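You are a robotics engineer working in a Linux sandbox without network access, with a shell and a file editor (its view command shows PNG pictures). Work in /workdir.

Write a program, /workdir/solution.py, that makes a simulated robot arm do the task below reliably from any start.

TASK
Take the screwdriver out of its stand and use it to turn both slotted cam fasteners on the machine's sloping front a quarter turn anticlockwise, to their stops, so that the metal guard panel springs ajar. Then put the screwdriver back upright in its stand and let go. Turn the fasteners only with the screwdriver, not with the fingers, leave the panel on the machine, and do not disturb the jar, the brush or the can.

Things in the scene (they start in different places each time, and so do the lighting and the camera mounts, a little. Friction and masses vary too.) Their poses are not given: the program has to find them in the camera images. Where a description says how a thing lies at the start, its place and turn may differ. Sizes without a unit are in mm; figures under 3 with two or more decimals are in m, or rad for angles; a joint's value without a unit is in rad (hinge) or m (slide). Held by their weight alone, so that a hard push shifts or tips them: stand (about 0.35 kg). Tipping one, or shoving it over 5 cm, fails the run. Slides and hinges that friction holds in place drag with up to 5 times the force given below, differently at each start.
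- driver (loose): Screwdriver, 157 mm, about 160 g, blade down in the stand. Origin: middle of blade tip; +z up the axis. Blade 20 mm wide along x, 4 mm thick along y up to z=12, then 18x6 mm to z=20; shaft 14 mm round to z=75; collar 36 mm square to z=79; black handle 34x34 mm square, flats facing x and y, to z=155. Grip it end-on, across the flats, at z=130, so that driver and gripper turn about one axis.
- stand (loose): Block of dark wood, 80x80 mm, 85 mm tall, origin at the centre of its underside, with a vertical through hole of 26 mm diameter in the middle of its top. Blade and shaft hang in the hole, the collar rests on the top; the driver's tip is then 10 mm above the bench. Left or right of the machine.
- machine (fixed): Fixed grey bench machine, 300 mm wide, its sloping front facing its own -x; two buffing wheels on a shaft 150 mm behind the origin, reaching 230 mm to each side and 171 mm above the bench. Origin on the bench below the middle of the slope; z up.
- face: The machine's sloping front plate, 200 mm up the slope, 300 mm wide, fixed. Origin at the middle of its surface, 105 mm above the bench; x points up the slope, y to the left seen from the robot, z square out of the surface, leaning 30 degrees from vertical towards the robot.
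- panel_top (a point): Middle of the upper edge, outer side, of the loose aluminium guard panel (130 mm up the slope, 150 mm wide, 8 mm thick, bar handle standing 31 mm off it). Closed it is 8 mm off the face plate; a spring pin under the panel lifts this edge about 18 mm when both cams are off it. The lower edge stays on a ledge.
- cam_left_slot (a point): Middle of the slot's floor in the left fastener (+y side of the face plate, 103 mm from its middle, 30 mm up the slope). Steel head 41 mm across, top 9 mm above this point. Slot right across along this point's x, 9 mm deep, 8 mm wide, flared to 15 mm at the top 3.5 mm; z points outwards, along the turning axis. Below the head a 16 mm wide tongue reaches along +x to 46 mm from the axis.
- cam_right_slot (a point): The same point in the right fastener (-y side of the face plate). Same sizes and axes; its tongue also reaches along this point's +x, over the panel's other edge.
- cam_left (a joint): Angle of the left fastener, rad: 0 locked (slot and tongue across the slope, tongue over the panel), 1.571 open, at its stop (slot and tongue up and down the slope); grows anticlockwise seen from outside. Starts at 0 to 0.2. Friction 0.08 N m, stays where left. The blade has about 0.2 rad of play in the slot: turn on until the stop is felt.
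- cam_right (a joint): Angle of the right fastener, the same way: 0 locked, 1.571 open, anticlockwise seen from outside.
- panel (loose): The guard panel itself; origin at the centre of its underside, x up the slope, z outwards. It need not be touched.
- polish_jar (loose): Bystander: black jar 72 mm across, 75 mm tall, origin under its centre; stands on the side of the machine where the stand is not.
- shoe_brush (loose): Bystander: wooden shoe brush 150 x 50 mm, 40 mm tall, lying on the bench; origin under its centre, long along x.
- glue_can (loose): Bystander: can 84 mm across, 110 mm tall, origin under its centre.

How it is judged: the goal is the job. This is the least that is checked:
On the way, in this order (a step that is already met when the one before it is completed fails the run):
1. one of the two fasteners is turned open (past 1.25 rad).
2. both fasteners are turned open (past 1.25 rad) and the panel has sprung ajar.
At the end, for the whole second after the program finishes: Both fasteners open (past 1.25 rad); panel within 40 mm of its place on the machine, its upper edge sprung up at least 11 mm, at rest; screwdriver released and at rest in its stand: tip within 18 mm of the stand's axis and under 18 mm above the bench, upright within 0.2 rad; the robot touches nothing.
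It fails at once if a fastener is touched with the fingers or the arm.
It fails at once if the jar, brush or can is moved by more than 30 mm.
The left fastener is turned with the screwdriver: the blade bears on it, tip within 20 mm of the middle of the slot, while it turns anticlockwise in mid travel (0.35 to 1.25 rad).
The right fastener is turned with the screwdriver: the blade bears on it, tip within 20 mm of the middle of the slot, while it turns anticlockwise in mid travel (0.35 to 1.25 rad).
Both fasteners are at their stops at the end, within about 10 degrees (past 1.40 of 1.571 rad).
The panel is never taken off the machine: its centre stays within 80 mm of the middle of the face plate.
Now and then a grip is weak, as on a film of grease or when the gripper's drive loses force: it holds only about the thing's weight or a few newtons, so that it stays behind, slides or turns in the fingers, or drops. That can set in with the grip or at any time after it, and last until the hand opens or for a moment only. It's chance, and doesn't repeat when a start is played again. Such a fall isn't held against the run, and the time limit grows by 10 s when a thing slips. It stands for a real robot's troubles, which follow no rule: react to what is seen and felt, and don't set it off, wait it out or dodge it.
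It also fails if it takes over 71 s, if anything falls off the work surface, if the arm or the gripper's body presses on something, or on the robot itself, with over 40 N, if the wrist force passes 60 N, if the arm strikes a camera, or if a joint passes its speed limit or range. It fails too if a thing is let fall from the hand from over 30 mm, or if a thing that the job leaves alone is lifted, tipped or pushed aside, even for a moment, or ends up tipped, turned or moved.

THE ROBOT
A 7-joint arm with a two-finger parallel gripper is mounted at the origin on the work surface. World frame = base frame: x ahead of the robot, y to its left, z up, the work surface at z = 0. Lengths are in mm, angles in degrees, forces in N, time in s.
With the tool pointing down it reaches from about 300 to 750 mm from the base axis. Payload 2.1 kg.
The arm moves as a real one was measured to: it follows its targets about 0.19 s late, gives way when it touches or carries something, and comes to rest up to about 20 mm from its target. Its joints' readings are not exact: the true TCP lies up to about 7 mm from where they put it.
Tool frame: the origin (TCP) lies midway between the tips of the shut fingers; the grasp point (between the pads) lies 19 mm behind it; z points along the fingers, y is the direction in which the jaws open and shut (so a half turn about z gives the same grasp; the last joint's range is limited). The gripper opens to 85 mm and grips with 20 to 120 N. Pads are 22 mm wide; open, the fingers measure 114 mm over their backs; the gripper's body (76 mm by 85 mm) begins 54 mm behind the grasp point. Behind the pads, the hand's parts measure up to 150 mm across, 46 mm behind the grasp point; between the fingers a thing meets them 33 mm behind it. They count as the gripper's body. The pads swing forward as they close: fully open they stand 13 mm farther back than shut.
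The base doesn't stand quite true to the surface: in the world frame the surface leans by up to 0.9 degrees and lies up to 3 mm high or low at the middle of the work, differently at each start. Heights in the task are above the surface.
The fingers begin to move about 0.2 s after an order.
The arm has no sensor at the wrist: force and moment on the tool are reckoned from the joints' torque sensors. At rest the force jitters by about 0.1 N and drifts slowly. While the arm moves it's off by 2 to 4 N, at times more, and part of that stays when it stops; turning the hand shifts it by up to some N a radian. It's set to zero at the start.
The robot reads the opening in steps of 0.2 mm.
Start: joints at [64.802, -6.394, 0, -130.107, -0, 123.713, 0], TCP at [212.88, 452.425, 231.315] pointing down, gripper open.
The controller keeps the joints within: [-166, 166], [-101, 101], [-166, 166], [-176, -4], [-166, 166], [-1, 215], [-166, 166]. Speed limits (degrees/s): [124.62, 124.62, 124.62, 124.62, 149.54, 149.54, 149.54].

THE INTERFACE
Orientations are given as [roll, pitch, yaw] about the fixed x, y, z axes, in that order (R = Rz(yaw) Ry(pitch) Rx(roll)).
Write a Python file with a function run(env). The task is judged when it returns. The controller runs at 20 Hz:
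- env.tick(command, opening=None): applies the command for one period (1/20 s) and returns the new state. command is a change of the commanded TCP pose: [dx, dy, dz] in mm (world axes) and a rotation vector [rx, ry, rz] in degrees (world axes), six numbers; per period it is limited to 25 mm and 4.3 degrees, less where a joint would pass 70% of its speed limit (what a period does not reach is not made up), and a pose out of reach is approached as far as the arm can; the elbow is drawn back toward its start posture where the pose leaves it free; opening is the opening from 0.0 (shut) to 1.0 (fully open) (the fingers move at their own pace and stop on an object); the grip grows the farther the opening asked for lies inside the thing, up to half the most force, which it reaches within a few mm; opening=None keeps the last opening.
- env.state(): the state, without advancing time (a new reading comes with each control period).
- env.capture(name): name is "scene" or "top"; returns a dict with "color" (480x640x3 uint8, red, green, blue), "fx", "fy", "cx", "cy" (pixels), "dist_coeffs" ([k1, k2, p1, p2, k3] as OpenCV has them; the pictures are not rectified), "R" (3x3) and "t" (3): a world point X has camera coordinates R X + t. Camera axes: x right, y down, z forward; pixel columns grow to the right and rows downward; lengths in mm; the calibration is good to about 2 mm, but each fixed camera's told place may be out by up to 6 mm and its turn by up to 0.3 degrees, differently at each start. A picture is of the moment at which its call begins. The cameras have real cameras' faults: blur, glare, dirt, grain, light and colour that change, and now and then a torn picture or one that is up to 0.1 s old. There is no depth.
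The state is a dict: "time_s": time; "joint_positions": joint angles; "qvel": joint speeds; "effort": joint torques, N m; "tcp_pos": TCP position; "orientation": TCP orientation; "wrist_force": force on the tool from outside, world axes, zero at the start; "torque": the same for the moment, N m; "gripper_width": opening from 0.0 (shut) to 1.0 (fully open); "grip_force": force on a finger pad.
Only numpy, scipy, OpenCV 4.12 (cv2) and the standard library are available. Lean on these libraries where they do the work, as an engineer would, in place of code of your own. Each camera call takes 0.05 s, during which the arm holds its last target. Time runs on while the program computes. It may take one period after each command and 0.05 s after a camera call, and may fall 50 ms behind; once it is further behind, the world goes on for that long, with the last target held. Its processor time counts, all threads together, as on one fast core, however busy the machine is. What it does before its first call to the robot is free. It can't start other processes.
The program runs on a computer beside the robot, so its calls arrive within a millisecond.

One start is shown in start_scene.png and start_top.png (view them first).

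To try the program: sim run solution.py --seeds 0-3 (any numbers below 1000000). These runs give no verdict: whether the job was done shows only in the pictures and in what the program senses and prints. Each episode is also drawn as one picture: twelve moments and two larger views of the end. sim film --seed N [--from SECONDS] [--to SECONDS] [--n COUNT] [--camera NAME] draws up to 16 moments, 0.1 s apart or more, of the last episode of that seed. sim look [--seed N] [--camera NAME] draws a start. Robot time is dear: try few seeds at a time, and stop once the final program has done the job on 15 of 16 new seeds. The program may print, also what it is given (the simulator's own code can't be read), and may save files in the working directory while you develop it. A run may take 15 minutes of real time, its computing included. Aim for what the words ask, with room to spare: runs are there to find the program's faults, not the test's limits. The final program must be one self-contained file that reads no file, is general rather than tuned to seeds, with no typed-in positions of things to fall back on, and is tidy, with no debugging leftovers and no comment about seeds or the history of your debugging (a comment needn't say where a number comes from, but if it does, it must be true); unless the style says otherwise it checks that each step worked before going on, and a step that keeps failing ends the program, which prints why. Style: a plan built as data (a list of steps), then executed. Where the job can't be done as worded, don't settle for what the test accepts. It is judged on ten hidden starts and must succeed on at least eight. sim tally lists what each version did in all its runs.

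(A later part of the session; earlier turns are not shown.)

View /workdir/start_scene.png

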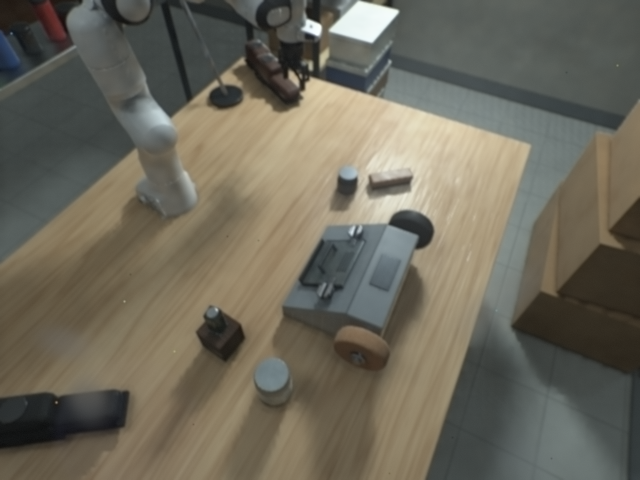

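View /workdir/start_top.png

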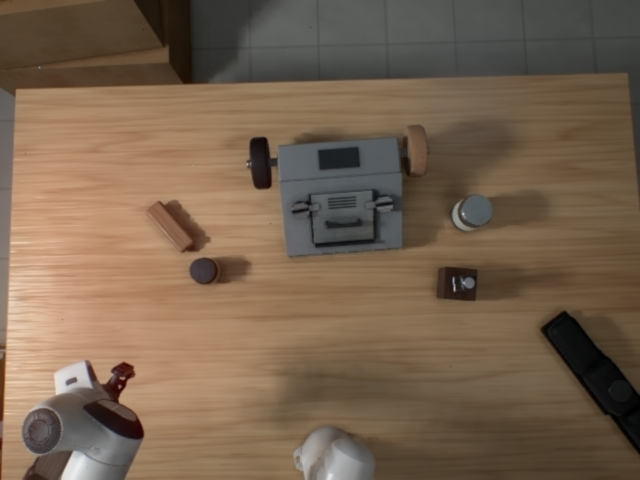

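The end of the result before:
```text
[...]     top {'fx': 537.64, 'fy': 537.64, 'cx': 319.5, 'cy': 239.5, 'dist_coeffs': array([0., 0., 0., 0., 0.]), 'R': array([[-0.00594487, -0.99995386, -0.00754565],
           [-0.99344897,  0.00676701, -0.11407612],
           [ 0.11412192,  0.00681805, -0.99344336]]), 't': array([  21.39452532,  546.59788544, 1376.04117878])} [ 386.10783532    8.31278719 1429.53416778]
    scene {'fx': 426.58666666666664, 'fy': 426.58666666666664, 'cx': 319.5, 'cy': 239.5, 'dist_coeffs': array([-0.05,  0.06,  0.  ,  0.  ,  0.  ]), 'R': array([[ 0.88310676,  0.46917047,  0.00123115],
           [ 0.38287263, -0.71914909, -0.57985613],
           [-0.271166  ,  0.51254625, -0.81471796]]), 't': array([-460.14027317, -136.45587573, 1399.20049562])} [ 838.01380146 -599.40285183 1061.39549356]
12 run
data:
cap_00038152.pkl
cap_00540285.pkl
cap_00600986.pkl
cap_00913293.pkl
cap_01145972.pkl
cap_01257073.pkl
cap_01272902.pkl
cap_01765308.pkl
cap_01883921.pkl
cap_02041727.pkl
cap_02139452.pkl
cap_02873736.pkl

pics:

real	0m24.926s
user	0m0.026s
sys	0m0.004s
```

```bash
cd /workdir; i=0; for t in 00038152 02041727 01272902 00913293 01257073 00600986 01145972 00540285 02873736 01765308 01883921 02139452; do mv data/cap_$t.pkl data/s$i.pkl; i=$((i+1)); done
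python3 -c "
import cv2,pickle,numpy as np
for n in ('top','scene'):
    ims=[pickle.load(open(f'data/s{i}.pkl','rb'))[n][0]['color'][:,:,::-1] for i in range(12)]
    cv2.imwrite(f'z_{n}.png',np.vstack([np.hstack(ims[i:i+3]) for i in range(0,12,3)]))
"
```

View /workdir/z_top.png

View /workdir/z_scene.png

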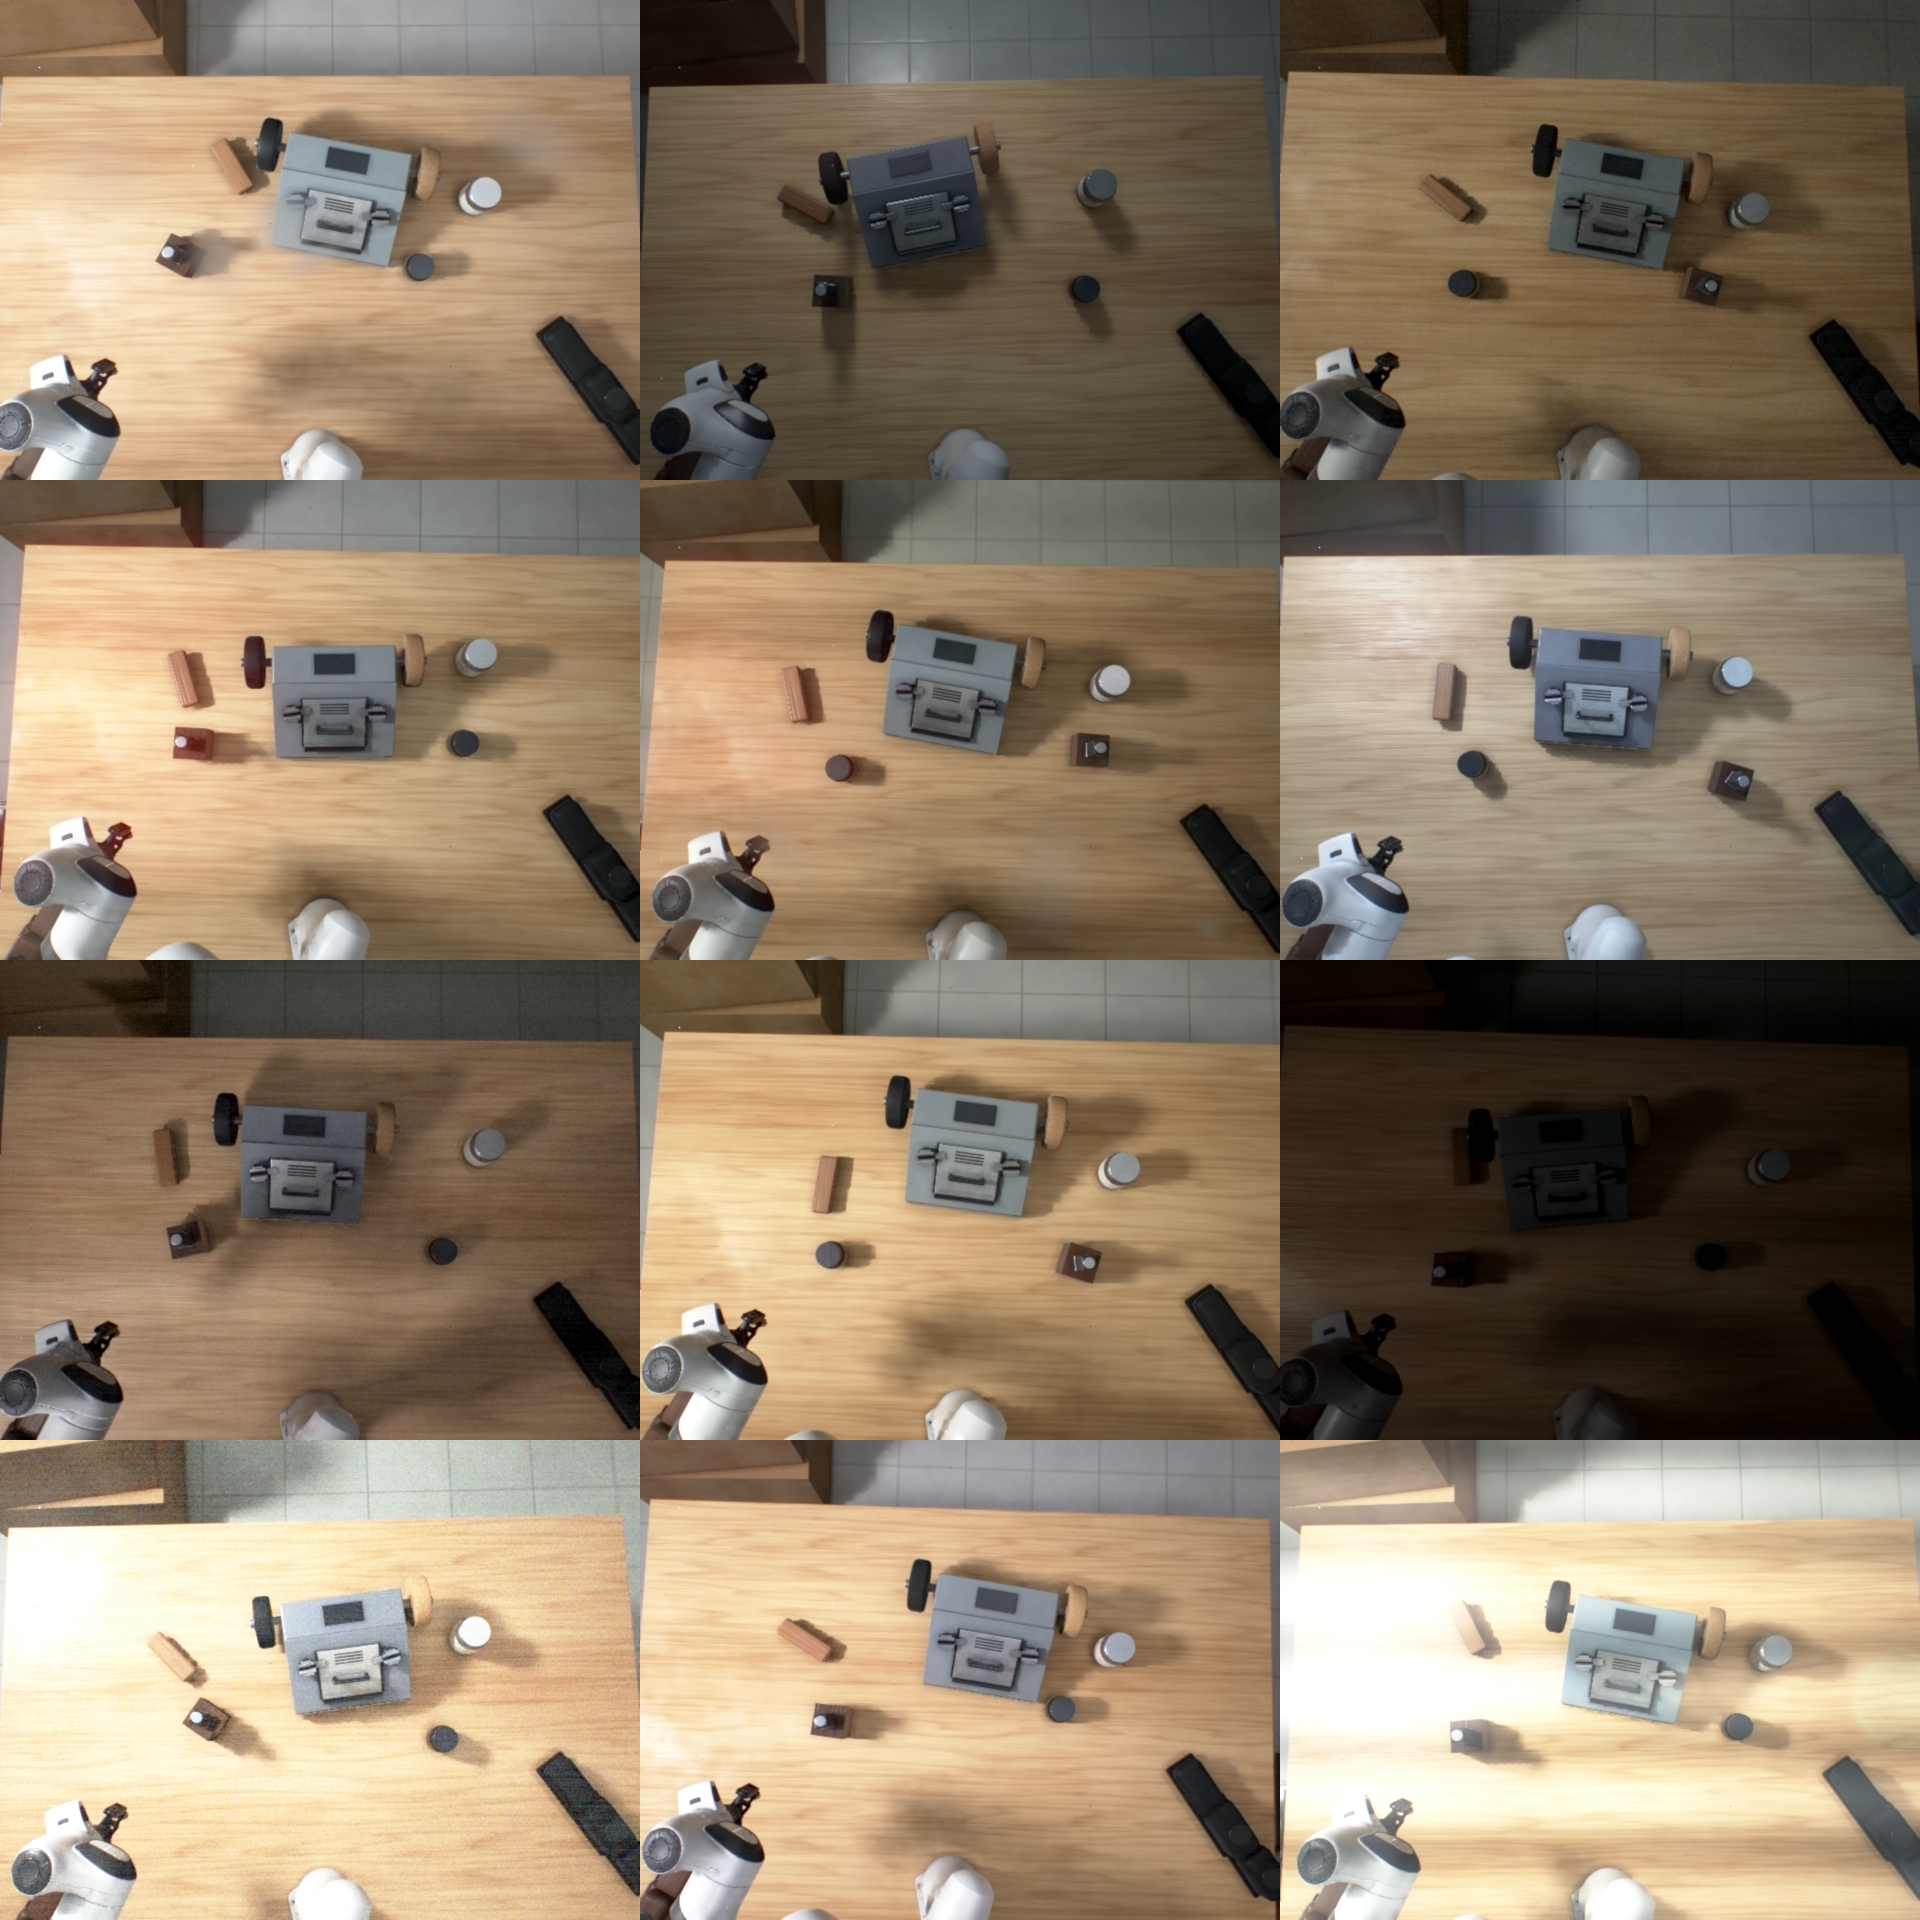

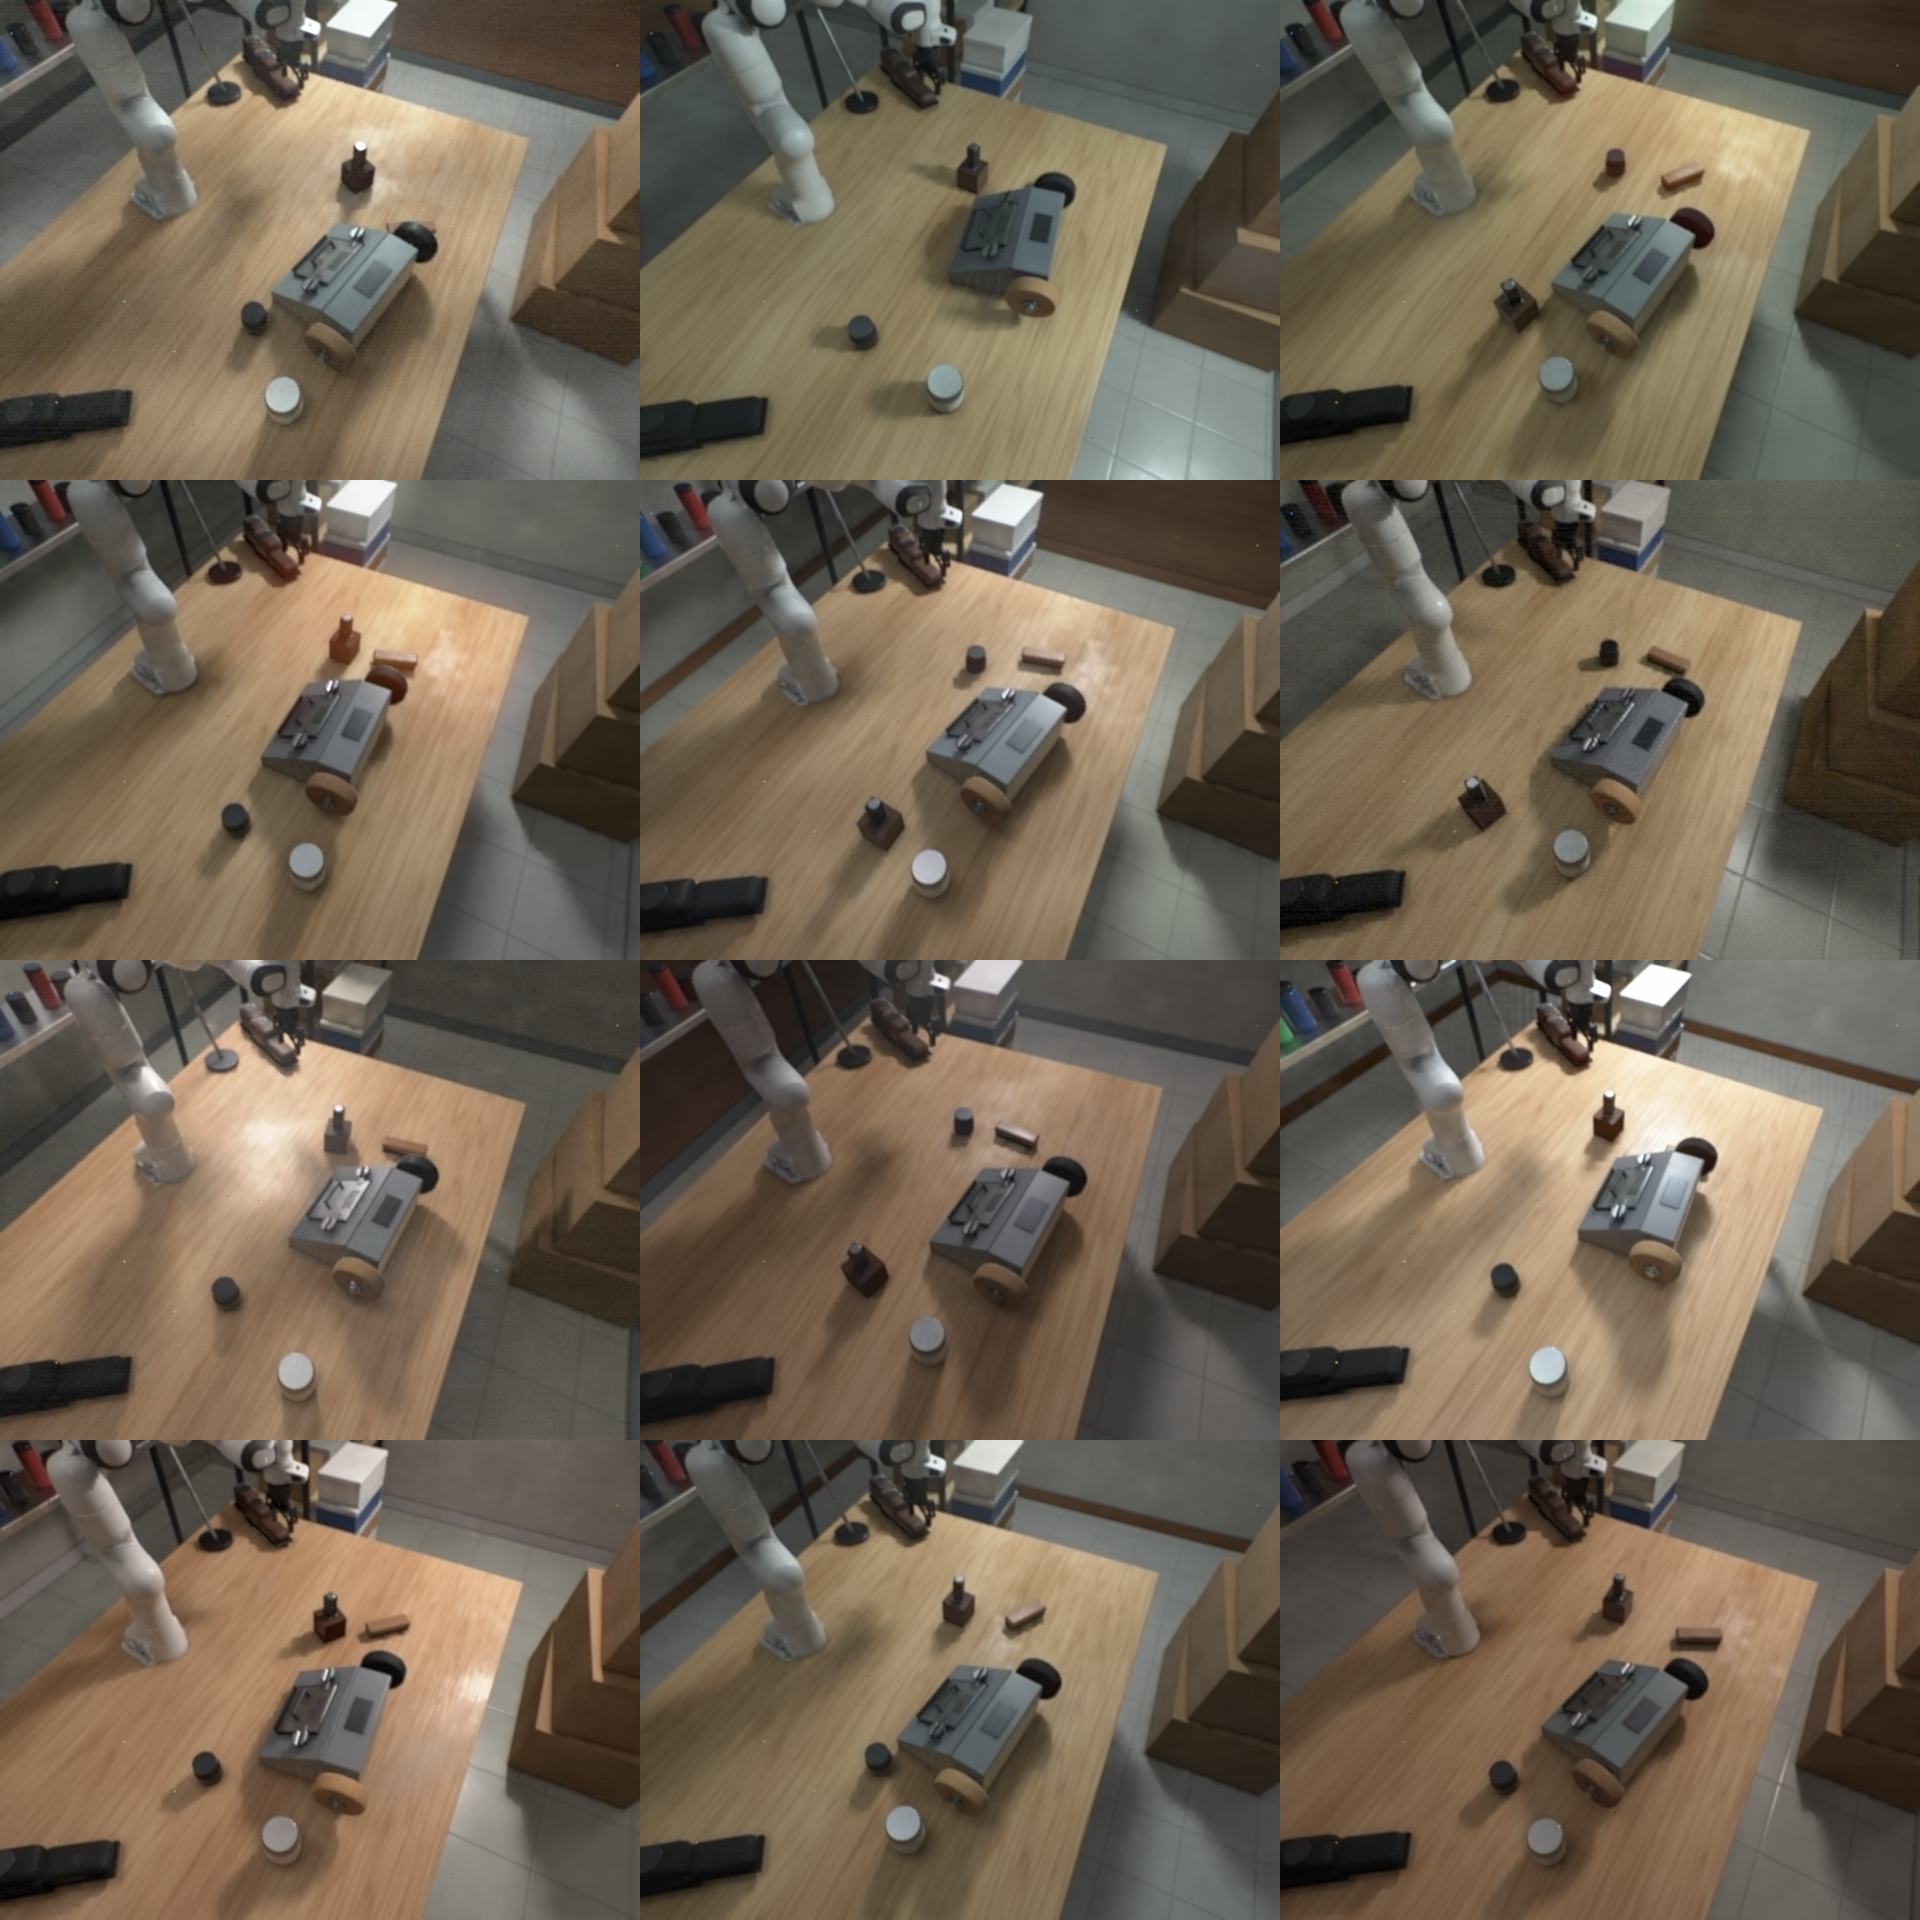

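```bash
cd /workdir; cat > util.py <<'E'
import cv2,pickle,numpy as np
def load(i): return pickle.load(open(f'/workdir/data/s{i}.pkl','rb'))
def avg(cs): return np.mean([c['color'] for c in cs],0).astype(np.float32)
def crop(im,c,r,z,norm=True):
    M=np.array([[z,0,z*(r-c[0])],[0,z,z*(r-c[1])]],float)
    o=cv2.warpAffine(im,M,(int(2*r*z),int(2*r*z)),flags=cv2.INTER_CUBIC)
    if norm:
        lo,hi=np.percentile(o,0.2),np.percentile(o,99.5); o=np.clip((o-lo)/(hi-lo),0,1)**0.6*255
    return np.ascontiguousarray(np.clip(o,0,255).astype(np.uint8)[:,:,::-1])
def grid(ims,n):
    ims=list(ims)
    while len(ims)%n: ims.append(np.zeros_like(ims[0]))
    return np.vstack([np.hstack(ims[i:i+n]) for i in range(0,len(ims),n)])
E
python3 -c "
from util import *
T=[(178,255),(190,291),(422,286),(192,263),(450,270),(452,300),(187,279),(440,302),(172,309),(206,279),(192,281),(188,296)]
S=[(358,170),(333,170),(236,305),(345,160),(241,341),(201,321),(338,170),(224,309),(328,157),(330,178),(318,162),(338,160)]
ims=[]
for i in range(12):
    d=load(i); ims+= [crop(avg(d['top']),T[i],32,5),crop(avg(d['scene']),S[i],32,5)]
    print(i,[round(c['color'].mean(),1) for c in d['top']],[round(c['color'].mean(),1) for c in d['scene']])
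cv2.imwrite('z.png',grid(ims,6))
"
```

View /workdir/z.png

```text
0 [np.float64(152.3), np.float64(152.3), np.float64(152.3), np.float64(152.3), np.float64(152.3)] [np.float64(107.1), np.float64(105.8), np.float64(106.5), np.float64(106.2), np.float64(105.9)]
1 [np.float64(73.4), np.float64(73.4), np.float64(73.4), np.float64(73.4), np.float64(73.4)] [np.float64(99.4), np.float64(99.7), np.float64(99.6), np.float64(99.6), np.float64(99.7)]
2 [np.float64(82.0), np.float64(82.3), np.float64(82.1), np.float64(82.0), np.float64(82.4)] [np.float64(92.4), np.float64(92.5), np.float64(92.5), np.float64(92.4), np.float64(92.5)]
3 [np.float64(144.2), np.float64(144.2), np.float64(144.2), np.float64(144.2), np.float64(144.2)] [np.float64(100.8), np.float64(100.9), np.float64(100.9), np.float64(100.8), np.float64(100.9)]
4 [np.float64(112.8), np.float64(113.2), np.float64(113.2), np.float64(112.8), np.float64(113.7)] [np.float64(98.2), np.float64(97.7), np.float64(98.0), np.float64(97.8), np.float64(97.7)]
5 [np.float64(129.8), np.float64(129.8), np.float64(129.8), np.float64(129.8), np.float64(129.8)] [np.float64(93.2), np.float64(93.4), np.float64(93.2), np.float64(93.3), np.float64(93.2)]
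6 [np.float64(89.5), np.float64(89.0), np.float64(89.2), np.float64(89.4), np.float64(88.8)] [np.float64(102.3), np.float64(102.3), np.float64(102.3), np.float64(102.4), np.float64(102.4)]
7 [np.float64(137.6), np.float64(137.5), np.float64(137.6), np.float64(137.6), np.float64(137.5)] [np.float64(78.3), np.float64(78.3), np.float64(78.3), np.float64(78.4), np.float64(78.3)]
8 [np.float64(20.7), np.float64(20.4), np.float64(20.9), np.float64(20.6), np.float64(20.7)] [np.float64(120.2), np.float64(120.2), np.float64(120.2), np.float64(120.2), np.float64(120.2)]
9 [np.float64(195.7), np.float64(195.8), np.float64(195.8), np.float64(195.8), np.float64(195.8)] [np.float64(104.8), np.float64(104.8), np.float64(104.8), np.float64(104.8), np.float64(104.8)]
10 [np.float64(156.8), np.float64(156.8), np.float64(156.8), np.float64(156.8), np.float64(156.8)] [np.float64(91.9), np.float64(91.9), np.float64(91.9), np.float64(91.9), np.float64(91.9)]
11 [np.float64(202.3), np.float64(203.0), np.float64(199.9), np.float64(203.2), np.float64(199.1)] [np.float64(84.2), np.float64(84.2), np.float64(84.2), np.float64(84.2), np.float64(84.2)]
```

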